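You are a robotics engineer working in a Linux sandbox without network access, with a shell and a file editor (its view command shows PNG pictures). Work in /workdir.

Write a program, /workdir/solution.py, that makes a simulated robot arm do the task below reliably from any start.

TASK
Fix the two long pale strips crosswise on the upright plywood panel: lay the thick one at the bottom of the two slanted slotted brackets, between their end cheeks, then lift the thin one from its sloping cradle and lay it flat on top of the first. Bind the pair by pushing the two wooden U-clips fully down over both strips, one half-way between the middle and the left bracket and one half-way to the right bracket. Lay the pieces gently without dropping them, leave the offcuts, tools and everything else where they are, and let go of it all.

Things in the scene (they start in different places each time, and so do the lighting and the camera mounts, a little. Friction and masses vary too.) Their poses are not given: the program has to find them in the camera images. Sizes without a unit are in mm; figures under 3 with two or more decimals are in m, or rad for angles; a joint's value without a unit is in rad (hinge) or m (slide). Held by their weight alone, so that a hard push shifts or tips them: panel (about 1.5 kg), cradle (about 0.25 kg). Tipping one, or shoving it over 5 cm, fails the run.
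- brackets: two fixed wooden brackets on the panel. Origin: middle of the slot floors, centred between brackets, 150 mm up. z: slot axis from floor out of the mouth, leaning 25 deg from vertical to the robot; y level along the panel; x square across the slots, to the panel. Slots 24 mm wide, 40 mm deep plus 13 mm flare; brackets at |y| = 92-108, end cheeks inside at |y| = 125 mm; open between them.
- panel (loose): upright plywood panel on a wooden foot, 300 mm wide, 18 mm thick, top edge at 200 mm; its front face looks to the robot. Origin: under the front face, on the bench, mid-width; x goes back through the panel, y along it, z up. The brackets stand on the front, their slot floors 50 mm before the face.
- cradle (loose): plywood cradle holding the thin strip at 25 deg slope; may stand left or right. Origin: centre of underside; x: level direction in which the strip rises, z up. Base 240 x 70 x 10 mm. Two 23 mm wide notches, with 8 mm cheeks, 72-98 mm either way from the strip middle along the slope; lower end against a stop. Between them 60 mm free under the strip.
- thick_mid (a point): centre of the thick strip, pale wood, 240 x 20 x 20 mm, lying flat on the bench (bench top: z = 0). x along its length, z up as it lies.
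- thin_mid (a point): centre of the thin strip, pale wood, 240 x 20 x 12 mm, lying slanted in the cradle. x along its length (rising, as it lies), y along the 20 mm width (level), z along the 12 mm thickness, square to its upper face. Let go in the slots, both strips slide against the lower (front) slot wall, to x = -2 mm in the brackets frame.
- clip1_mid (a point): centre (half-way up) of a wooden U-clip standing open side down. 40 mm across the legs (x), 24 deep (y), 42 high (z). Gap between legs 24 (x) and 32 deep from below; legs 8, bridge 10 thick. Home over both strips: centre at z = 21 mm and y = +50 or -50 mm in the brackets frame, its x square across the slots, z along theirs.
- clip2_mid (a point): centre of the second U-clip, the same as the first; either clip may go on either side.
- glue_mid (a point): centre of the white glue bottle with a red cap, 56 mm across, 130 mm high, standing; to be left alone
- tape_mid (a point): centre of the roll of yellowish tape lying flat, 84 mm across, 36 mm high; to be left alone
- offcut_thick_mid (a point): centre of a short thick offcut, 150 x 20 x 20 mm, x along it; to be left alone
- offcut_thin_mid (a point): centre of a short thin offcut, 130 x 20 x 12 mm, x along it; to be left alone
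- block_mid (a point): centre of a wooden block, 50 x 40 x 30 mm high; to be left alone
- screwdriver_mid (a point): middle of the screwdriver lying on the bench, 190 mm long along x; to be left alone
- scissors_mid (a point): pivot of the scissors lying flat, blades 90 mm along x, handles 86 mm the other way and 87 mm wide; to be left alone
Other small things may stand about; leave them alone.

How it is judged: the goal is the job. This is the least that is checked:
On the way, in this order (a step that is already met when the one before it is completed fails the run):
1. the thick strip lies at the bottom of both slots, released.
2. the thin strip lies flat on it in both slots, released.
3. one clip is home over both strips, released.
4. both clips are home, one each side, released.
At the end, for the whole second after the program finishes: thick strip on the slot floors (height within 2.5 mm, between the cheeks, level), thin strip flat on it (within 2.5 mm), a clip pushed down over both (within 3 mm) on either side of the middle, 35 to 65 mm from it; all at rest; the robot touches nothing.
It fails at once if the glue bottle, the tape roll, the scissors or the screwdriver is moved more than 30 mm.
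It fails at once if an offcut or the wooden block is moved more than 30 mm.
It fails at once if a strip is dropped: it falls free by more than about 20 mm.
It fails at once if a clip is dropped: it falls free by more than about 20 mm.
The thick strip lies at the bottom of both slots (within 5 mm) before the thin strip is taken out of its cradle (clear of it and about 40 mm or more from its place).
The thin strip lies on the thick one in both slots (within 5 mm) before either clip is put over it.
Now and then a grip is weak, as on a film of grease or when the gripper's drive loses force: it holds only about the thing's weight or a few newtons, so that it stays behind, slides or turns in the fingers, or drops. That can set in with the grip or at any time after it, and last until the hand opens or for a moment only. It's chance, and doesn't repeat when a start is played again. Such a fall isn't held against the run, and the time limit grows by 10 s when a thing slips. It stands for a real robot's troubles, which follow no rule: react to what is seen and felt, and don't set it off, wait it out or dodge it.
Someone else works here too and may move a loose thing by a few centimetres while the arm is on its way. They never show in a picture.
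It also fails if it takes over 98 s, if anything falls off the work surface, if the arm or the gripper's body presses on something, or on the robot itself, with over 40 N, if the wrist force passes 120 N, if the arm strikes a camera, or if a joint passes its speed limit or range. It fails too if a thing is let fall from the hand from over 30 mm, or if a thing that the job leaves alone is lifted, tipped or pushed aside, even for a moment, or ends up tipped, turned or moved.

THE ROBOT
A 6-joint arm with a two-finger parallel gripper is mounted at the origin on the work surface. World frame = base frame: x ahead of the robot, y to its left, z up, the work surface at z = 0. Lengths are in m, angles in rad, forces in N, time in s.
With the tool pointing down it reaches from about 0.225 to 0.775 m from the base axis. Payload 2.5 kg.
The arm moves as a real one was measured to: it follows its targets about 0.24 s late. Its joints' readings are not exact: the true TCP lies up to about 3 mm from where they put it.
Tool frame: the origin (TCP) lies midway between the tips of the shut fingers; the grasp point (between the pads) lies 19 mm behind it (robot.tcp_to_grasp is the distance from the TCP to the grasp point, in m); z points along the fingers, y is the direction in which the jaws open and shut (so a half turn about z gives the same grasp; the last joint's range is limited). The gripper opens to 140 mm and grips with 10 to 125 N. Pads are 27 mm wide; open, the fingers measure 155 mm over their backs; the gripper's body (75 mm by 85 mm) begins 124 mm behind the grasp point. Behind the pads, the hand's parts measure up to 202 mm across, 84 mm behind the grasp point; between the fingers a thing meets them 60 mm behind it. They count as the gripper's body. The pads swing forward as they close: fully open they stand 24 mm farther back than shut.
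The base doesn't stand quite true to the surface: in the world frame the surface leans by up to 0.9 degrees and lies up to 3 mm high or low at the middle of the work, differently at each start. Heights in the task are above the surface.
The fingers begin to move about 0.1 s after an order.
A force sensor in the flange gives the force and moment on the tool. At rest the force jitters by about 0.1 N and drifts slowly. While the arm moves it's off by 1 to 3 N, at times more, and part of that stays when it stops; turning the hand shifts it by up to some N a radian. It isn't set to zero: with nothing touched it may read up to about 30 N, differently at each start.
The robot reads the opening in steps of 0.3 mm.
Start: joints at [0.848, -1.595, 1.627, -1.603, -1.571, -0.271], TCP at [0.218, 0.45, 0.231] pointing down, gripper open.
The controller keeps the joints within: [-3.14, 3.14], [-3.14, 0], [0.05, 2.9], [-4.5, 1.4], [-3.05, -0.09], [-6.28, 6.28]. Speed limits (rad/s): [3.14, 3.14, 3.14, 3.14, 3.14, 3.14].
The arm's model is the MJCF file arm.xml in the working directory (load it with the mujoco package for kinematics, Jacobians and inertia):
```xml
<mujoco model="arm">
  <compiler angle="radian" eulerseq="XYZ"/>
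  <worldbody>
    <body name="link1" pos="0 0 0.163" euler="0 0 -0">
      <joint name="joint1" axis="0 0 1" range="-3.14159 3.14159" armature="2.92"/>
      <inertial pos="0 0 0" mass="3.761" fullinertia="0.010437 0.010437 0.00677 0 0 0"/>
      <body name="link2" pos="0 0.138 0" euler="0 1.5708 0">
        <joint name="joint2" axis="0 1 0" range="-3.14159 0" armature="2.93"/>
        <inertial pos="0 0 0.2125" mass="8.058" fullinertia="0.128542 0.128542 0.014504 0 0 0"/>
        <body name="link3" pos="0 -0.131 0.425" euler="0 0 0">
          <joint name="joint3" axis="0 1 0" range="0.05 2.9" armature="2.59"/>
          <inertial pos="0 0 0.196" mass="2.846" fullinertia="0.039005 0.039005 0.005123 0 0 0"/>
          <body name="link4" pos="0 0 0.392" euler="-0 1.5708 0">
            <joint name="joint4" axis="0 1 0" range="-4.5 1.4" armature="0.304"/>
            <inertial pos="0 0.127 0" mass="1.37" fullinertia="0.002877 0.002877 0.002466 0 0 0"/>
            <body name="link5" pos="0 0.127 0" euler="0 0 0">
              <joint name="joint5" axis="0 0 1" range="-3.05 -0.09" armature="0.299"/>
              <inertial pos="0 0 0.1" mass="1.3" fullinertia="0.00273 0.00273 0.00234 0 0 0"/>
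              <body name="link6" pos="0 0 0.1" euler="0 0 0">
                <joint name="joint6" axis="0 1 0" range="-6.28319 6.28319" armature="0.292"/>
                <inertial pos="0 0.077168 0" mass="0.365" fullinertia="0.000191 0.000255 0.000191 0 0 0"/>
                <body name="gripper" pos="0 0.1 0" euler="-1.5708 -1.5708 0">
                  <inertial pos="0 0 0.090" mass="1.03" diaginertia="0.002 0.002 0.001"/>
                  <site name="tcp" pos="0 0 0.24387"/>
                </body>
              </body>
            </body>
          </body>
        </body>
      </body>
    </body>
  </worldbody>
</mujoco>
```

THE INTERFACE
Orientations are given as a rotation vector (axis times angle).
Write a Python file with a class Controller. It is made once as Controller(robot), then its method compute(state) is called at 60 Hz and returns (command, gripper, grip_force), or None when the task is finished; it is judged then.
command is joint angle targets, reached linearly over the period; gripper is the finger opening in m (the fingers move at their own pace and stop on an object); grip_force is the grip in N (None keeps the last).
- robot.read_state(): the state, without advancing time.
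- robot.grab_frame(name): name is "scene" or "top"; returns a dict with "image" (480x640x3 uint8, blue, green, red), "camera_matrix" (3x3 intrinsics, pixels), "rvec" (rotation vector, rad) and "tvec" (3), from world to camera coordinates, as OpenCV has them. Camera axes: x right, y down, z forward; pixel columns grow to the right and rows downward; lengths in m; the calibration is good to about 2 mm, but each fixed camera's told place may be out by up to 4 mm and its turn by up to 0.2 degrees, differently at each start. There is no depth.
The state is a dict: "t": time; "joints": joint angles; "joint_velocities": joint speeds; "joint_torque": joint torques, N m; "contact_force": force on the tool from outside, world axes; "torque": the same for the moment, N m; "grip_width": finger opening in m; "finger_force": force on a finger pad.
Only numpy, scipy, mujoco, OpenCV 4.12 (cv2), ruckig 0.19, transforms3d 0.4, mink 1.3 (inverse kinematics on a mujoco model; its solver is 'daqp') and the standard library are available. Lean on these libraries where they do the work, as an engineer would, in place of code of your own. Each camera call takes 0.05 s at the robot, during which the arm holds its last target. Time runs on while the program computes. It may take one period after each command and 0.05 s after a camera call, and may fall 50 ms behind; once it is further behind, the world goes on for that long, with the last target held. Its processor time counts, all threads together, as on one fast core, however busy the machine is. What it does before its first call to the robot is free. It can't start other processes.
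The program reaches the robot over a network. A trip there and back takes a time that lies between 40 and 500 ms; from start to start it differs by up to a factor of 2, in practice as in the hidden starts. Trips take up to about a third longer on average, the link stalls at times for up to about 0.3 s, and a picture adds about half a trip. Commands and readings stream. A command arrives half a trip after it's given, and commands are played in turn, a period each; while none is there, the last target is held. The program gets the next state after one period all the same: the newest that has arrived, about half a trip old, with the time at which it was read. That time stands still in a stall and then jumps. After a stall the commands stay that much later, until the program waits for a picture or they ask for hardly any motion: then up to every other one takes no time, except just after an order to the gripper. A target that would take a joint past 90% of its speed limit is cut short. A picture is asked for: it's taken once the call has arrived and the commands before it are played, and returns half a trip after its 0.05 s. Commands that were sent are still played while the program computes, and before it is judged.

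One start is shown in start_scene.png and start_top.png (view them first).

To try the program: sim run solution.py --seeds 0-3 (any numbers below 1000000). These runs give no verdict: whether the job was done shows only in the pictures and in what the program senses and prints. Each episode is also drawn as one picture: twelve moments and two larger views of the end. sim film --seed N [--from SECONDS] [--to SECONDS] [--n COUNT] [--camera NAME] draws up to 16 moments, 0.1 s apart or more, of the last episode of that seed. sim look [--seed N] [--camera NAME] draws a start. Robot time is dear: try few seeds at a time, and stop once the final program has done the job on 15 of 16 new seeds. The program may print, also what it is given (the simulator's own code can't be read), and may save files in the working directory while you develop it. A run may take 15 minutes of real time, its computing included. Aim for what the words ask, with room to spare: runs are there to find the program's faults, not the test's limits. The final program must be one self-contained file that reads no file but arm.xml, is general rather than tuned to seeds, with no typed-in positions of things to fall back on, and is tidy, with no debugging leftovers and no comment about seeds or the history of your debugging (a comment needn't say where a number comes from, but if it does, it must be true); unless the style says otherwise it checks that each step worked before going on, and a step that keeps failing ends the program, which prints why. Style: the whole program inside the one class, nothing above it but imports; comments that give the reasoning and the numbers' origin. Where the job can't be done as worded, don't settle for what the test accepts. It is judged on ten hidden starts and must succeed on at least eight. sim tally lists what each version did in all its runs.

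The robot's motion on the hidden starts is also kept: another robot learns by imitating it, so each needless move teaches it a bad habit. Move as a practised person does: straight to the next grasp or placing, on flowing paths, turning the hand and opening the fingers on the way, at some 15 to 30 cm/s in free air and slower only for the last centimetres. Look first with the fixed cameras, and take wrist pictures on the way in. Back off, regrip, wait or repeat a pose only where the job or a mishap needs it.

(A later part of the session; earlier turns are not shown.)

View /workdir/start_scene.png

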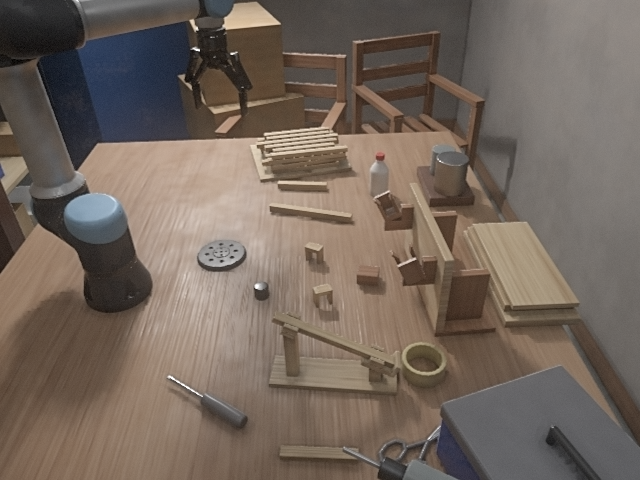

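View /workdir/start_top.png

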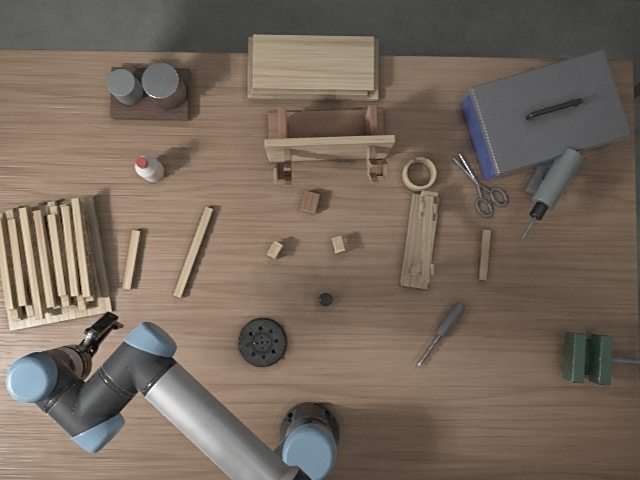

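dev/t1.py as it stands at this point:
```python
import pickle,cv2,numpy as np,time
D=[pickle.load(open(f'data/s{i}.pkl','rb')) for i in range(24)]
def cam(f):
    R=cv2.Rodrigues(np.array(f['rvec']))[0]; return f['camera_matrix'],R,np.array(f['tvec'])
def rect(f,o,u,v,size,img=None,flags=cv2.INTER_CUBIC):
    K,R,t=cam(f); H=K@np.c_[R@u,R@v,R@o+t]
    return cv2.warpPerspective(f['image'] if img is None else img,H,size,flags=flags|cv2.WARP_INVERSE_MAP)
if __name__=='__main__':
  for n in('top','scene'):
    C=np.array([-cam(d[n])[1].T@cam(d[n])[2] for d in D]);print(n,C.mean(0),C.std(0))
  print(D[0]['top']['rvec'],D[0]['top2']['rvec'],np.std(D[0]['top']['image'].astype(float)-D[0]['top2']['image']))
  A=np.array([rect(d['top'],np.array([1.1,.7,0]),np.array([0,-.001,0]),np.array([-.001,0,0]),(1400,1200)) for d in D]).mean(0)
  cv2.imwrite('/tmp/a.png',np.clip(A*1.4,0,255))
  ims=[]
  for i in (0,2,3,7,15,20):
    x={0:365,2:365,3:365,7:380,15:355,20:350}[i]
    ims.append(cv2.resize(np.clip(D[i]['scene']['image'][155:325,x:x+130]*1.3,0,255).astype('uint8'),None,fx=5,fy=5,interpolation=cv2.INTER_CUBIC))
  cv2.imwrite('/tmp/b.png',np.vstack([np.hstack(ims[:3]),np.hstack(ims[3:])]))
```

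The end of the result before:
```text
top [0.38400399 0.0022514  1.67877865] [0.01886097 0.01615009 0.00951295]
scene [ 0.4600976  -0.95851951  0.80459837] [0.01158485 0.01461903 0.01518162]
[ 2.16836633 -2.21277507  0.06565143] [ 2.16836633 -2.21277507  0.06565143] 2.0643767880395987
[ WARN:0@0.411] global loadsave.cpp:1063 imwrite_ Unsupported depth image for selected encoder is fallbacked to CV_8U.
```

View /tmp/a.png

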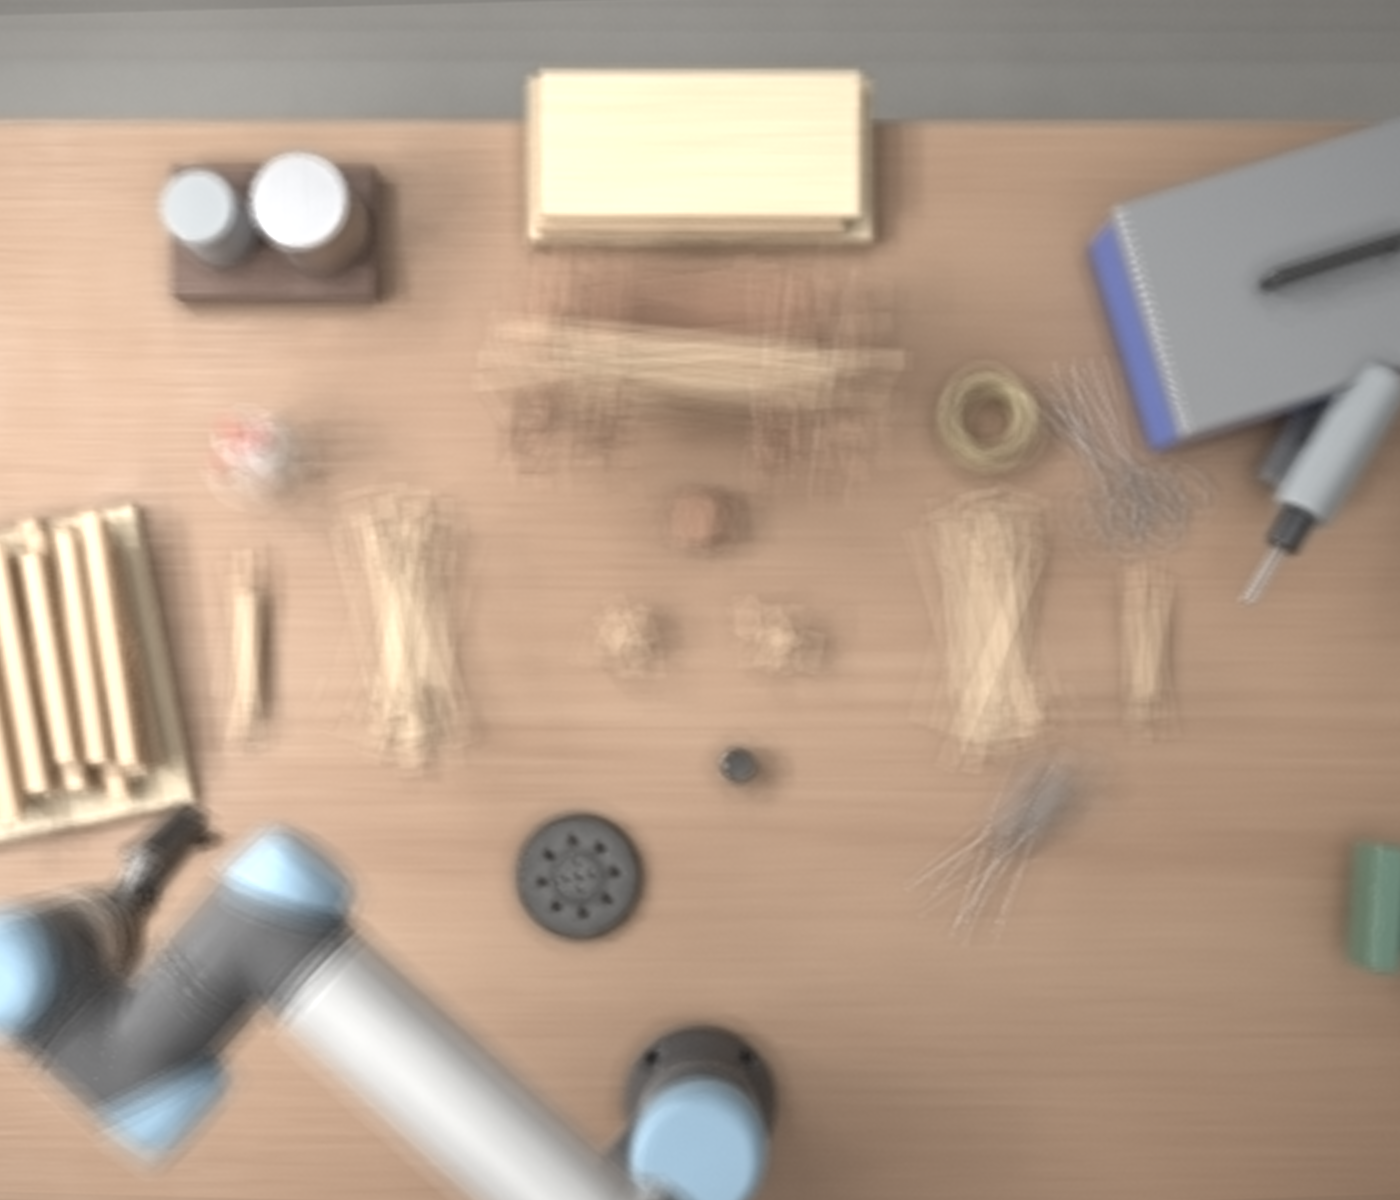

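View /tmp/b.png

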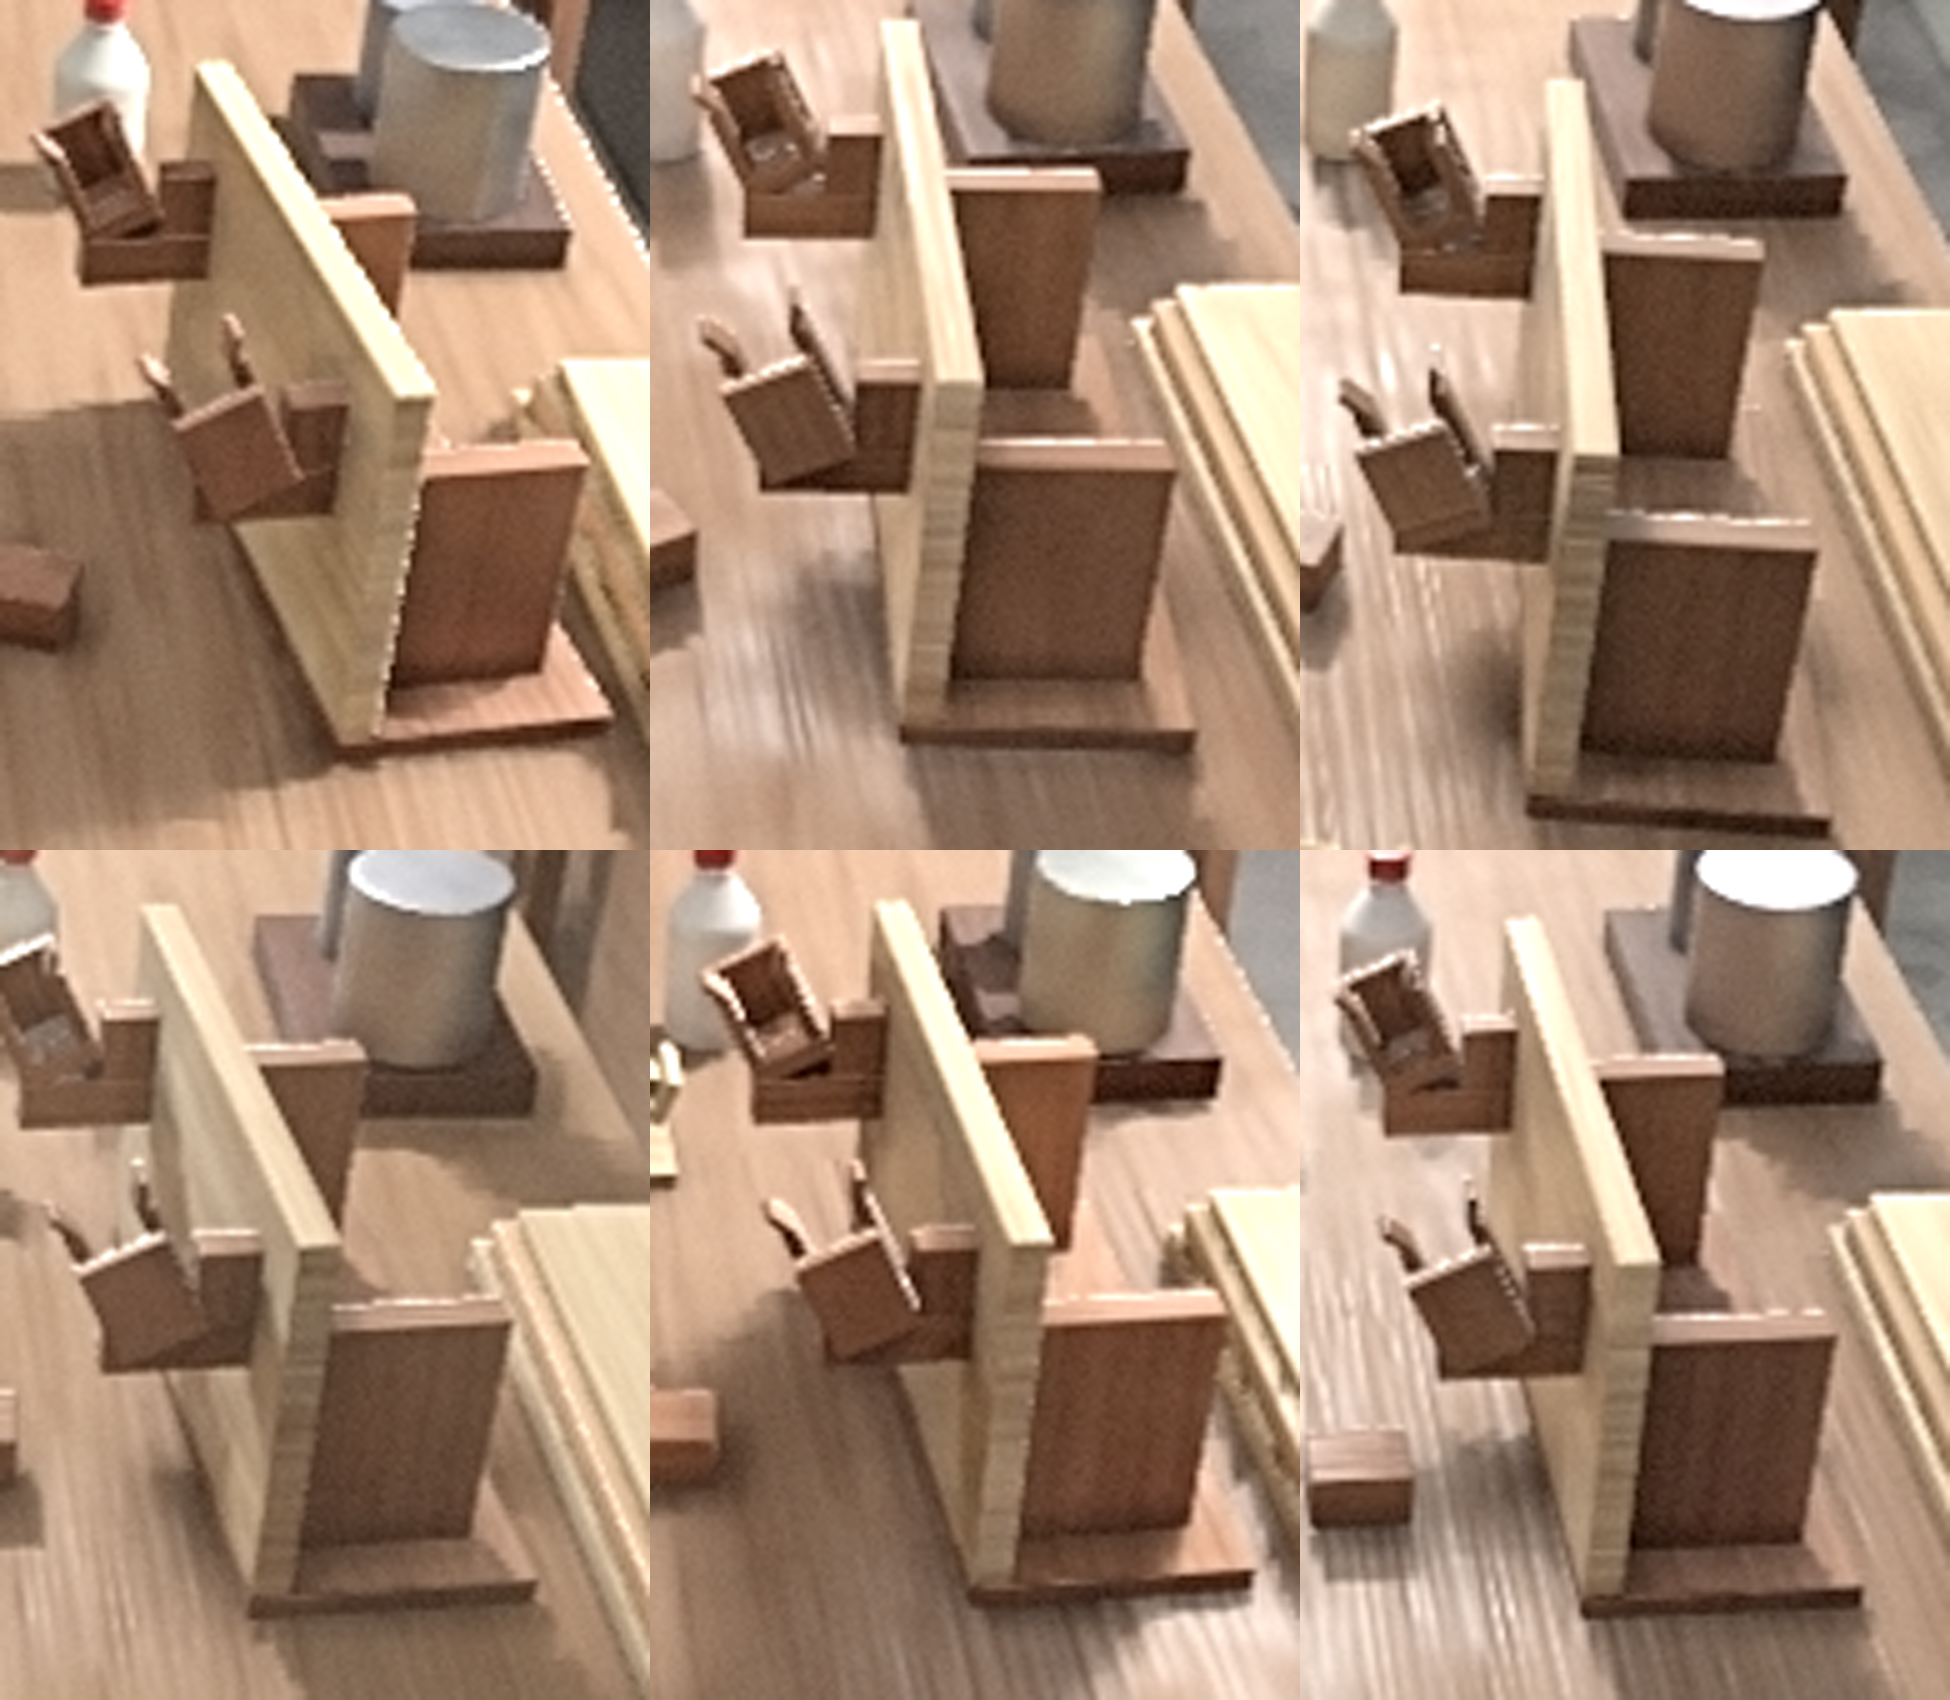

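```bash
cd /workdir/dev; cat > head.py <<'E'
from itertools import product
from types import SimpleNamespace as Record

import cv2
import mujoco
import numpy as np
from scipy.spatial.transform import Rotation


class Controller:
E
cat > vis.py <<'E'
    # ------------------------------------------------------------------ geometry

    @staticmethod
    def pose(xyz=(0, 0, 0), turn=(0, 0, 0)):
        """4x4 transform from a position and a rotation vector."""
        T = np.eye(4)
        T[:3, :3] = cv2.Rodrigues(np.array(turn, float))[0]
        T[:3, 3] = xyz
        return T

    @staticmethod
    def apply(T, points):
        return points @ T[:3, :3].T + T[:3, 3]

    def box(self, x, y, z, frame=np.eye(4)):
        """A box from its extents in mm: (pose of its centre, half sizes)."""
        span = np.array([x, y, z]) / 1000
        return frame @ self.pose(span.mean(1)), np.abs(span[:, 1] - span[:, 0]) / 2

    def shape(self, boxes, piece=0.02):
        """A solid made of boxes, with its edges cut into pieces to look for in pictures."""
        into = np.linalg.inv([T for T, _ in boxes])
        halves = np.array([half for _, half in boxes])
        mids, spans, around = [], [], []
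        for (T, half), i, s, t in product(boxes, range(3), (-1, 1), (-1, 1)):
            along, u, v = (T[:3, (i + k) % 3] for k in range(3))
            centre = T[:3, 3] + s * half[(i + 1) % 3] * u + t * half[(i + 2) % 3] * v
            n = max(1, round(2 * half[i] / piece))
            for k in range(n if half[i] > 0.0035 else 0):  # shorter edges are not resolved
                mids.append(centre + along * half[i] * ((2 * k + 1) / n - 1))
                spans.append(along * half[i] / n)
                around.append([a * u + b * v for a, b in product((-4e-4, 4e-4), repeat=2)])
        mids, spans = np.array(mids), np.array(spans)
        # With two or four of the quadrants round it filled, a piece is a flush seam or buried.
        probes = mids[:, None] + np.array(around)
        local = np.einsum("bij,nqj->nqbi", into[:, :3, :3], probes) + into[:, :3, 3]
        real = (np.abs(local) < halves).all(3).any(2).sum(1) % 2 == 1
        return Record(into=into, halves=halves, mids=mids[real], spans=spans[real])

    def build_shapes(self):
        """Sizes are the task's; those it leaves out were measured in pictures."""
        box, lean = self.box, np.radians(25)
        self.brackets = slot = self.pose((-0.05, 0, 0.15), (0, -lean, 0))  # in the panel's frame
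        panel = [box((0, 18), (-150, 150), (12, 200)), box((0, 110), (-150, 150), (0, 12))]
        for s in (-1, 1):
            y = (92 * s, 108 * s)
            panel += [box((18, 98), (101 * s, 119 * s), (12, 132)),
                      box((-60, 0), y, (120, 138)), box((-24, 0), y, (138, 170)),
                      box((-20, 20), (92 * s, 125 * s), (-8, 0), slot),
                      box((-20, -12), y, (0, 40), slot), box((12, 20), y, (0, 40), slot),
                      box((-20, 20), (125 * s, 133 * s), (-8, 44), slot)]
        self.seat = seat = self.pose((0, 0, 0.08), (0, -lean, 0))  # thin strip in the cradle
        cradle = [box((-120, 120), (-35, 35), (0, 10)), box((-120, 120), (-10, 10), (-6, 6), seat)]
        clip = [box((-20, 20), (-12, 12), (11, 21)),
                box((-20, -12), (-12, 12), (-21, 11)), box((12, 20), (-12, 12), (-21, 11))]
        self.shapes = {
            "panel": self.shape(panel, 0.03), "cradle": self.shape(cradle),
            "thick": self.shape([box((-120, 120), (-10, 10), (-10, 10))]),
            "thin": self.shape([box((-120, 120), (-10, 10), (-6, 6))]),
            "clip": self.shape(clip, 0.012)}

    # ------------------------------------------------------------------ vision

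    TOP, SCENE, BENCH, JOINTS = slice(0, 6), slice(6, 12), slice(12, 18), slice(18, 24)
    MIDDLE = np.array([0.5, 0.0, 0.0])  # the bench's lean is taken about this point

    def start_calibration(self):
        """Errors of both cameras, the bench and the joint readings, estimated along with poses.

        Each standard deviation is about half of the bound that the task states."""
        camera = [0.0025] * 3 + [0.0018] * 3
        bench = [1e-6, 1e-6, 0.002, 0.008, 0.008, 1e-6]
        self.errors = np.zeros(24)
        self.error_cov = np.diag(np.square(camera + camera + bench + [0.001] * 6))

    def bench(self):
        e = self.errors[self.BENCH]
        return self.pose(self.MIDDLE + e[:3], e[3:]) @ self.pose(-self.MIDDLE)

    def body(self, kind, local, slack, parent=None):
        """A thing at `local` on its parent (None: the bench), free to move by about `slack`."""
        return Record(shape=self.shapes[kind], local=local, slack=np.array(slack, float),
                      parent=parent, joints=None)

    def world(self, body):
        if body.joints is not None:
            return self.tool_pose(body.joints) @ body.local
        return (self.bench() if body.parent is None else self.world(body.parent)) @ body.local

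    def develop(self, name, frame):
        """Prepare a picture: brightness and colour channels, and a field of edge directions."""
        # Woods differ in hue more reliably than in brightness, so colour is weighted up.
        mix = np.array([[0.2, 0.5, 0.3], [0, -2, 2], [-1.2, 1.2, 0]], np.float32)
        image = cv2.transform(frame["image"].astype(np.float32), mix)
        light = cv2.blur(image[..., 0], (15, 15)) + 20
        gx, gy = (cv2.Scharr(image, -1, *d, scale=1 / 32) for d in ((1, 0), (0, 1)))
        xx, yy, xy = (cv2.transform(a * b, np.ones((1, 3))) for a, b in ((gx, gx), (gy, gy), (gx, gy)))
        # Doubled angles make an edge the same whichever side is brighter. Dividing by the
        # strongest edge nearby makes faint and bold edges count alike, down to the noise.
        scale = cv2.dilate(xx + yy, np.ones((3, 3))) + (0.04 * light) ** 2
        field = cv2.merge([(xx - yy) / scale, 2 * xy / scale])
        field -= cv2.blur(field, (21, 21))  # removes the bench's grain
        told = np.linalg.inv(self.pose(frame["tvec"], frame["rvec"]))
        return Record(image=image, light=light, field=field, K=frame["camera_matrix"], told=told,
                      errors=self.TOP if name == "top" else self.SCENE)

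    def camera(self, view):
        """Projection matrix and place of a camera, with its estimated error taken out."""
        e, eye = self.errors[view.errors], view.told[:3, 3]
        T = self.pose(eye + e[:3], e[3:]) @ self.pose(-eye) @ view.told
        return view.K @ np.linalg.inv(T)[:3], T[:3, 3]

    @staticmethod
    def project(P, points):
        h = points @ P[:, :3].T + P[:, 3]
        return h[..., :2] / h[..., 2:]

    def solids(self, bodies):
        """The boxes of these bodies in the world, for sight tests."""
        return (np.concatenate([b.shape.into @ np.linalg.inv(self.world(b)) for b in bodies]),
                np.concatenate([b.shape.halves for b in bodies]))

    @staticmethod
    def in_sight(eye, points, solids):
        """Slab test of the lines from the eye to the points against boxes."""
        into, halves = solids
        start = (into[:, :3, :3] @ eye + into[:, :3, 3])[..., None]
        ray = into[:, :3, :3] @ (points - eye).T + 1e-12
        reach = (halves[..., None] - 1e-4) / np.abs(ray)
        mid = -start / ray
        enter, leave = (mid - reach).max(1), (mid + reach).min(1)
        return ~((enter < leave) & (enter < 1)).any(0)

    def edges(self, view, body, solids):
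        """The edge pieces of a body that a camera sees: in the world and in the picture."""
        P, eye = self.camera(view)
        T = self.world(body)
        mids, spans = self.apply(T, body.shape.mids), body.shape.spans @ T[:3, :3].T
        uv = self.project(P, mids)
        half = self.project(P, mids + spans) - uv
        length = np.linalg.norm(half, axis=1)
        keep = self.in_sight(eye, mids, solids) & (length > 1.2)
        normal = (half[keep] / length[keep, None])[:, ::-1] * (1, -1)
        return Record(mids=mids[keep], spans=spans[keep], uv=uv[keep], half=half[keep],
                      length=length[keep], normal=normal, P=P)

    def sweep(self, field, P, mids, spans, shifts):
        """Summed edge agreement of the pieces for each of the level shifts."""
        d = self.project(P, mids + spans) - self.project(P, mids)
        angle = 2 * np.arctan2(d[:, 0], -d[:, 1])
        h = (mids @ P[:, :3].T + P[:, 3]).astype(np.float32)
        g = (shifts @ P[:, :2].T).astype(np.float32)
        u, v, w = (h[:, k, None] + g[:, k] for k in range(3))
        seen = cv2.remap(field, u / w, v / w, cv2.INTER_LINEAR)
        return (np.cos(angle).astype(np.float32) @ seen[..., 0]
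                + np.sin(angle).astype(np.float32) @ seen[..., 1])

    def candidates(self, top, size, height, xs, ys, yaws, count):
        """Best (x, y, yaw) of a level rectangle of this size and height in the top picture."""
        field = cv2.GaussianBlur(top.field, (0, 0), 0.8)
        P = self.camera(top)[0] @ self.bench()
        # The short sides get a good share of the samples: they tell a strip from an offcut.
        sides = [((t * size[0], s * size[1], 0), (1e-3, 0, 0))
                 for s in (-0.5, 0.5) for t in np.linspace(-0.42, 0.42, 7)]
        sides += [((s * size[0], t * size[1], 0), (0, 1e-3, 0))
                  for s in (-0.5, 0.5) for t in (-0.25, 0, 0.25)]
        mids, spans = np.array(sides).transpose(1, 0, 2)
        shifts = np.stack(np.meshgrid(xs, ys, indexing="ij"), -1).reshape(-1, 2)
        scores = []
        for yaw in yaws:
            T = self.pose((0, 0, height), (0, 0, yaw))
            scores.append(self.sweep(field, P, self.apply(T, mids), spans @ T[:3, :3].T, shifts))
        best, turn = np.max(scores, 0), np.argmax(scores, 0)
        peaks = np.flatnonzero(best == cv2.dilate(best.reshape(len(xs), -1), np.ones((7, 7))).ravel())
        return [(*shifts[i], yaws[turn[i]]) for i in peaks[np.argsort(-best[peaks])[:count]]]

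    def search(self, views, body, others, reach, step, turns):
        """Slide and turn a body on the bench to where its edges agree best; returns the score."""
        solids = self.solids([body] + others)
        seen = [self.edges(view, body, solids) for view in views]
        grid = np.arange(-reach, reach + step / 2, step)
        shifts = np.stack(np.meshgrid(grid, grid), -1).reshape(-1, 2)
        centre = self.world(body)[:3, 3]
        scores = np.zeros((len(turns), len(shifts)), np.float32)
        for row, turn in zip(scores, turns):
            R = self.pose(turn=(0, 0, turn))[:3, :3]
            for view, e in zip(views, seen):
                if len(e.mids):
                    row += self.sweep(view.field, e.P, (e.mids - centre) @ R.T + centre,
                                      e.spans @ R.T, shifts)
        i, j = np.unravel_index(scores.argmax(), scores.shape)
        body.local = body.local.copy()
        body.local[:3, :3] = self.pose(turn=(0, 0, turns[i]))[:3, :3] @ body.local[:3, :3]
        body.local[:2, 3] += shifts[j]
        return scores[i, j] / max(1, sum(len(e.mids) for e in seen))

    STEP = 0.25  # px between the samples of a profile

    def profiles(self, view, e, reach):
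        """Contrast across each edge piece, at offsets within +-reach px along its normal."""
        offsets = np.arange(-reach - 0.5, reach + 0.51, self.STEP)
        at = (e.uv[:, None, None] + np.linspace(-0.8, 0.8, 5)[:, None, None] * e.half[:, None, None]
              + offsets[:, None] * e.normal[:, None, None]).astype(np.float32)
        colour = cv2.remap(view.image, at.reshape(-1, len(offsets), 2), None, cv2.INTER_CUBIC)
        colour = colour.reshape(len(at), 5, -1, 3).mean(1)
        light = cv2.remap(view.light, e.uv[:, None].astype(np.float32), None, cv2.INTER_NEAREST) + 1
        return offsets[2:-2], np.linalg.norm(colour[:, 4:] - colour[:, :-4], axis=2) / light

    def match(self, view, e, reach):
        """Offset (px) of the real edge from each piece, and a weight (0: not found).

        All pieces are first shifted together, so that none takes its neighbour's edge."""
        offsets, contrast = self.profiles(view, e, 1.5 * reach + 2)
        rows = np.arange(len(contrast))
        shape = contrast / (cv2.dilate(contrast, np.ones((1, 17))) + 0.05)
        grid = np.arange(-reach, reach + 0.01, 0.5)
        shifts = np.stack(np.meshgrid(grid, grid), -1).reshape(-1, 2)
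        index = np.rint((shifts @ e.normal.T - offsets[0]) / self.STEP).astype(int)
        total = shape[rows, index].mean(1) - 0.02 * (shifts ** 2).sum(1) / (reach ** 2 + 1)
        expected = e.normal @ shifts[total.argmax()]
        left, mid, right = contrast[:, :-2], contrast[:, 1:-1], contrast[:, 2:]
        away = offsets[1:-1] - expected[:, None]
        merit = mid * np.exp(-0.5 * away ** 2) * ((mid > left) & (mid >= right) & (np.abs(away) < 1.5))
        k = merit.argmax(1)
        a, b, c = left[rows, k], mid[rows, k], right[rows, k]
        offset = offsets[k + 1] + self.STEP * (a - c) / np.minimum(2 * (a - 2 * b + c), -1e-9)
        weight = (merit[rows, k] > 0) * b ** 2 / (b ** 2 + 0.06 ** 2)
        # Parallel edges under 2.5 px apart blur into one, which lies on neither.
        gap = e.uv[None] - e.uv[:, None]
        across = np.abs(np.einsum("ijk,ik->ij", gap, e.normal))
        along = np.abs(np.einsum("ijk,ik->ij", gap, e.half)) / e.length[:, None]
        crowded = ((np.abs(e.normal @ e.normal.T) > 0.95) & (across > 0.3) & (across < 2.5)
                   & (along < 1.5 * e.length[:, None])).any(1)
        return np.where(weight > 0, offset, 0), weight, crowded

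    @staticmethod
    def twists(R, centre):
        """World motions (v, w) for unit shifts along and turns about the axes R at a centre."""
        return np.block([[R, np.cross(centre, R.T).T], [np.zeros((3, 3)), R]])

    def fit(self, views, bodies, others=(), reaches=(2, 1, 0), learn=True):
        """Gauss-Newton fit of the bodies' poses and the calibration to the edges seen.

        Leaves in each body its `support`: the share of its edges found where they should be."""
        n = 24 + 6 * len(bodies)
        prior = np.diag(np.r_[np.zeros(24), np.concatenate([b.slack for b in bodies]) ** -2.0])
        prior[:24, :24] = np.linalg.inv(self.error_cov)
        errors, origins, x = self.errors, [b.local for b in bodies], np.zeros(n)
        for reach in reaches:
            solids = self.solids([*bodies, *others])
            rows = []
            for i, body in enumerate(bodies):
                motion, link = np.zeros((6, n)), body
                while link is not None:  # it moves with itself and with all that carries it
                    T = self.world(link)
                    for k in (k for k, b in enumerate(bodies) if b is link):
                        motion[:, 24 + 6 * k:30 + 6 * k] = self.twists(T[:3, :3], T[:3, 3])
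                    root, link = link, link.parent
                if root.joints is None:
                    motion[:, self.BENCH] = self.twists(np.eye(3), self.MIDDLE)
                else:
                    motion[:, self.JOINTS] = self.joint_twists(root.joints)
                for view in views:
                    e = self.edges(view, body, solids)
                    if len(e.mids) < 3:
                        continue
                    offset, weight, crowded = self.match(view, e, reach)
                    depth = e.mids @ e.P[2, :3] + e.P[2, 3]
                    pull = (e.normal @ e.P[:2, :3]
                            - (e.normal * e.uv).sum(1)[:, None] * e.P[2, :3]) / depth[:, None]
                    relative = motion.copy()
                    relative[:, view.errors] = -self.twists(np.eye(3), view.told[:3, 3])
                    J = np.c_[pull, np.cross(e.mids, pull)] @ relative
                    rows.append((J, offset, weight, crowded, np.full(len(J), i)))
            if not rows:
                for body in bodies:
                    body.support = 0.0
                return
            J, offset, weight, crowded, owner = (np.concatenate(c) for c in zip(*rows))
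            trust = weight * np.where(crowded, 0.15, 1) / 0.5 ** 2  # an edge is good to 0.5 px
            miss = np.zeros(len(J))
            for _ in range(4):  # Cauchy weights drop shadows and grain taken for edges
                w = trust / (1 + (miss / 0.5) ** 2)
                H = prior + J.T @ (J * w[:, None])
                step = np.linalg.solve(H, J.T @ (w * offset) - prior @ x)
                miss = offset - J @ step
            x += step
            self.errors = errors + x[:24]
            for i, body in enumerate(bodies):
                body.local = origins[i] @ self.pose(*x[24 + 6 * i:30 + 6 * i].reshape(2, 3))
                found = (weight * np.exp(-0.5 * (miss / 0.6) ** 2))[owner == i]
                body.support = found.sum() / (len(found) + 2)
        if learn:
            self.error_cov = np.linalg.inv(H)[:24, :24]
        else:
            self.errors = errors
E
cat > lib.py <<'E'
import pickle,cv2,numpy as np,time
cv2.setNumThreads(1)
np.set_printoptions(precision=2,suppress=True,linewidth=180)
exec(open('head.py').read()+open('vis.py').read())
def load(i): return pickle.load(open(f'data/s{i}.pkl','rb'))
def new():
    c=Controller.__new__(Controller); c.build_shapes(); c.start_calibration(); return c
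def overlay(c,view,img,bodies,others=(),roi=None,z=5,pad=12,gain=1.3,centre=None,size=None):
    sol=c.solids([*bodies,*others]); E=[c.edges(view,b,sol) for b in bodies]
    if roi is None:
        uv=np.concatenate([e.uv for e in E]); m=(uv.min(0)+uv.max(0))/2 if centre is None else c.project(E[0].P,centre)
        s=np.array(size) if size is not None else uv.max(0)-uv.min(0)+2*pad
        roi=np.r_[m-s/2,s].astype(int)
    M=np.array([[1/z,0,roi[0]],[0,1/z,roi[1]]],float)
    out=cv2.warpAffine(np.clip(img*gain,0,255).astype('uint8'),M,(int(roi[2]*z),int(roi[3]*z)),flags=cv2.INTER_CUBIC|cv2.WARP_INVERSE_MAP)
    for e in E:
        for u,h in zip(e.uv,e.half):
            a,b=[tuple(np.rint((u+s*.6*h-roi[:2])*z*16).astype(int).tolist()) for s in(-1,1)]
            cv2.line(out,a,b,(255,255,0),1,cv2.LINE_AA,4)
    return out
def tile(ims,n):
    h=max(i.shape[0] for i in ims);w=max(i.shape[1] for i in ims)
    ims=[cv2.copyMakeBorder(i,0,h-i.shape[0],0,w-i.shape[1],0) for i in ims]
    while len(ims)%n: ims.append(ims[0]*0)
    return np.vstack([np.hstack(ims[i:i+n]) for i in range(0,len(ims),n)])
FLAT=[.01,.01,1e-4,1e-4,1e-4,.1]
E
cat > t2.py <<'E'
from lib import *
res=[];ims=[]
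for i in range(24):
    d=load(i);c=new();t=time.time()
    V=[c.develop(n,d[n]) for n in('top','scene')];t1=time.time()
    best=[]
    for x,y,a in c.candidates(V[0],(.3,.018),.2,np.arange(.55,.9,.004),np.arange(-.2,.2,.004),np.radians(np.arange(60,121,2)),4):
        b=c.body('panel',c.pose((x,y,0),(0,0,a-np.pi/2))@c.pose((-.009,0,0)),FLAT)
        s=c.search(V[:1],b,[],.006,.002,np.radians([-1,0,1]));best.append((s,b))
    best.sort(key=lambda x:-x[0]);p=best[0][1];t2=time.time()
    c.fit(V,[p],reaches=(5,2,1,0));t3=time.time()
    bb=[]
    for x,y,a in c.candidates(V[0],(.24,.07),.01,np.arange(.3,.65,.004),np.arange(-.42,.42,.004),np.radians(np.arange(135,226,2)),8):
        b=c.body('cradle',c.pose((x,y,0),(0,0,a)),FLAT)
        s=c.search(V,b,[p],.006,.002,np.radians([-1,0,1]));bb.append((s,b))
    bb.sort(key=lambda x:-x[0]);cr=bb[0][1];t4=time.time()
    print(i,np.array([s for s,_ in best]),round(p.support,2),p.local[:2,3]*1000,np.array([s for s,_ in bb[:3]]),cr.local[:2,3]*1000,np.diff([t,t1,t2,t3,t4]))
    res.append((c.errors,p.local,cr.local))
    if i<4: ims+=[overlay(c,v,d[n]['image'],[b],z=4) for b in (p,cr) for v,n in zip(V,('top','scene'))]
pickle.dump(res,open('/tmp/res.pkl','wb'))
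cv2.imwrite('/tmp/a.png',tile(ims[:12],4))
E
OMP_NUM_THREADS=1 python t2.py
```

View /tmp/a.png

```text
0 [0.28 0.1  0.08 0.07] 0.59 [691.49  51.22] [0.26 0.22 0.13] [ 468. -304.] [0.02 0.05 0.02 0.17]
1 [0.32 0.1  0.08 0.06] 0.59 [690.53  29.22] [0.24 0.22 0.16] [ 454. -282.] [0.01 0.04 0.03 0.15]
2 [0.31 0.11 0.1  0.05] 0.6 [697.17  27.73] [0.24 0.22 0.17] [450. 280.] [0.01 0.05 0.03 0.19]
3 [0.29 0.07 0.07 0.04] 0.6 [683.4 -16.8] [0.24 0.21 0.13] [ 488. -278.] [0.01 0.04 0.02 0.17]
4 [0.29 0.06 0.06 0.04] 0.6 [670.3  -30.71] [0.28 0.26 0.24] [484. 290.] [0.01 0.05 0.02 0.18]
5 [0.3  0.1  0.06 0.04] 0.59 [706.52   1.34] [0.26 0.13 0.11] [ 480. -288.] [0.01 0.05 0.03 0.18]
6 [0.28 0.09 0.06 0.05] 0.57 [679.95   1.76] [0.22 0.2  0.19] [464. 296.] [0.01 0.04 0.02 0.18]
7 [0.33 0.07 0.07 0.07] 0.61 [686.59  46.97] [0.24 0.19 0.17] [488. 284.] [0.01 0.05 0.02 0.17]
8 [0.31 0.08 0.07 0.05] 0.58 [694.7   40.31] [0.22 0.21 0.18] [ 528. -280.] [0.02 0.05 0.02 0.16]
9 [0.3  0.09 0.09 0.05] 0.6 [708.18 -18.29] [0.28 0.2  0.16] [478. 310.] [0.01 0.04 0.02 0.16]
10 [0.31 0.13 0.13 0.06] 0.56 [711.78 -28.79] [0.25 0.23 0.18] [ 462. -270.] [0.01 0.05 0.02 0.18]
11 [0.31 0.13 0.1  0.09] 0.6 [669.25 -18.29] [0.25 0.25 0.14] [ 526. -276.] [0.01 0.04 0.02 0.16]
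12 [0.3  0.13 0.06 0.06] 0.54 [681.56  44.11] [0.17 0.15 0.13] [ 488. -270.] [0.01 0.04 0.02 0.17]
13 [0.31 0.08 0.06 0.03] 0.58 [711.77  21.91] [0.25 0.2  0.17] [458. 288.] [0.01 0.05 0.03 0.18]
14 [0.29 0.12 0.1  0.04] 0.58 [673.11  49.65] [0.23 0.23 0.16] [ 526. -284.] [0.01 0.05 0.02 0.19]
15 [0.34 0.12 0.04 0.04] 0.6 [697.97  46.04] [0.22 0.18 0.14] [484. 284.] [0.01 0.05 0.02 0.17]
16 [0.27 0.13 0.11 0.08] 0.57 [699.23  30.4 ] [0.22 0.21 0.13] [520. 272.] [0.01 0.05 0.03 0.16]
17 [0.29 0.11 0.08 0.06] 0.59 [680.34 -30.29] [0.26 0.23 0.22] [450. 284.] [0.01 0.04 0.02 0.17]
18 [0.28 0.13 0.1  0.09] 0.57 [695.22 -38.82] [0.22 0.2  0.13] [ 468. -274.] [0.01 0.05 0.02 0.19]
19 [0.31 0.12 0.1  0.03] 0.57 [708.23  35.27] [0.28 0.21 0.17] [474. 284.] [0.01 0.04 0.02 0.17]
20 [0.33 0.08 0.05 0.03] 0.6 [674.6   41.12] [0.22 0.2  0.12] [ 520. -288.] [0.01 0.05 0.02 0.17]
21 [0.34 0.12 0.07 0.06] 0.58 [705.91  15.14] [0.27 0.25 0.19] [474. 316.] [0.01 0.05 0.02 0.17]
22 [0.33 0.1  0.09 0.07] 0.54 [684.37 -29.08] [0.26 0.22 0.17] [462. 312.] [0.01 0.05 0.02 0.17]
23 [0.32 0.09 0.07 0.03] 0.58 [698.71  11.79] [0.23 0.18 0.14] [ 474. -292.] [0.01 0.04 0.02 0.13]
```

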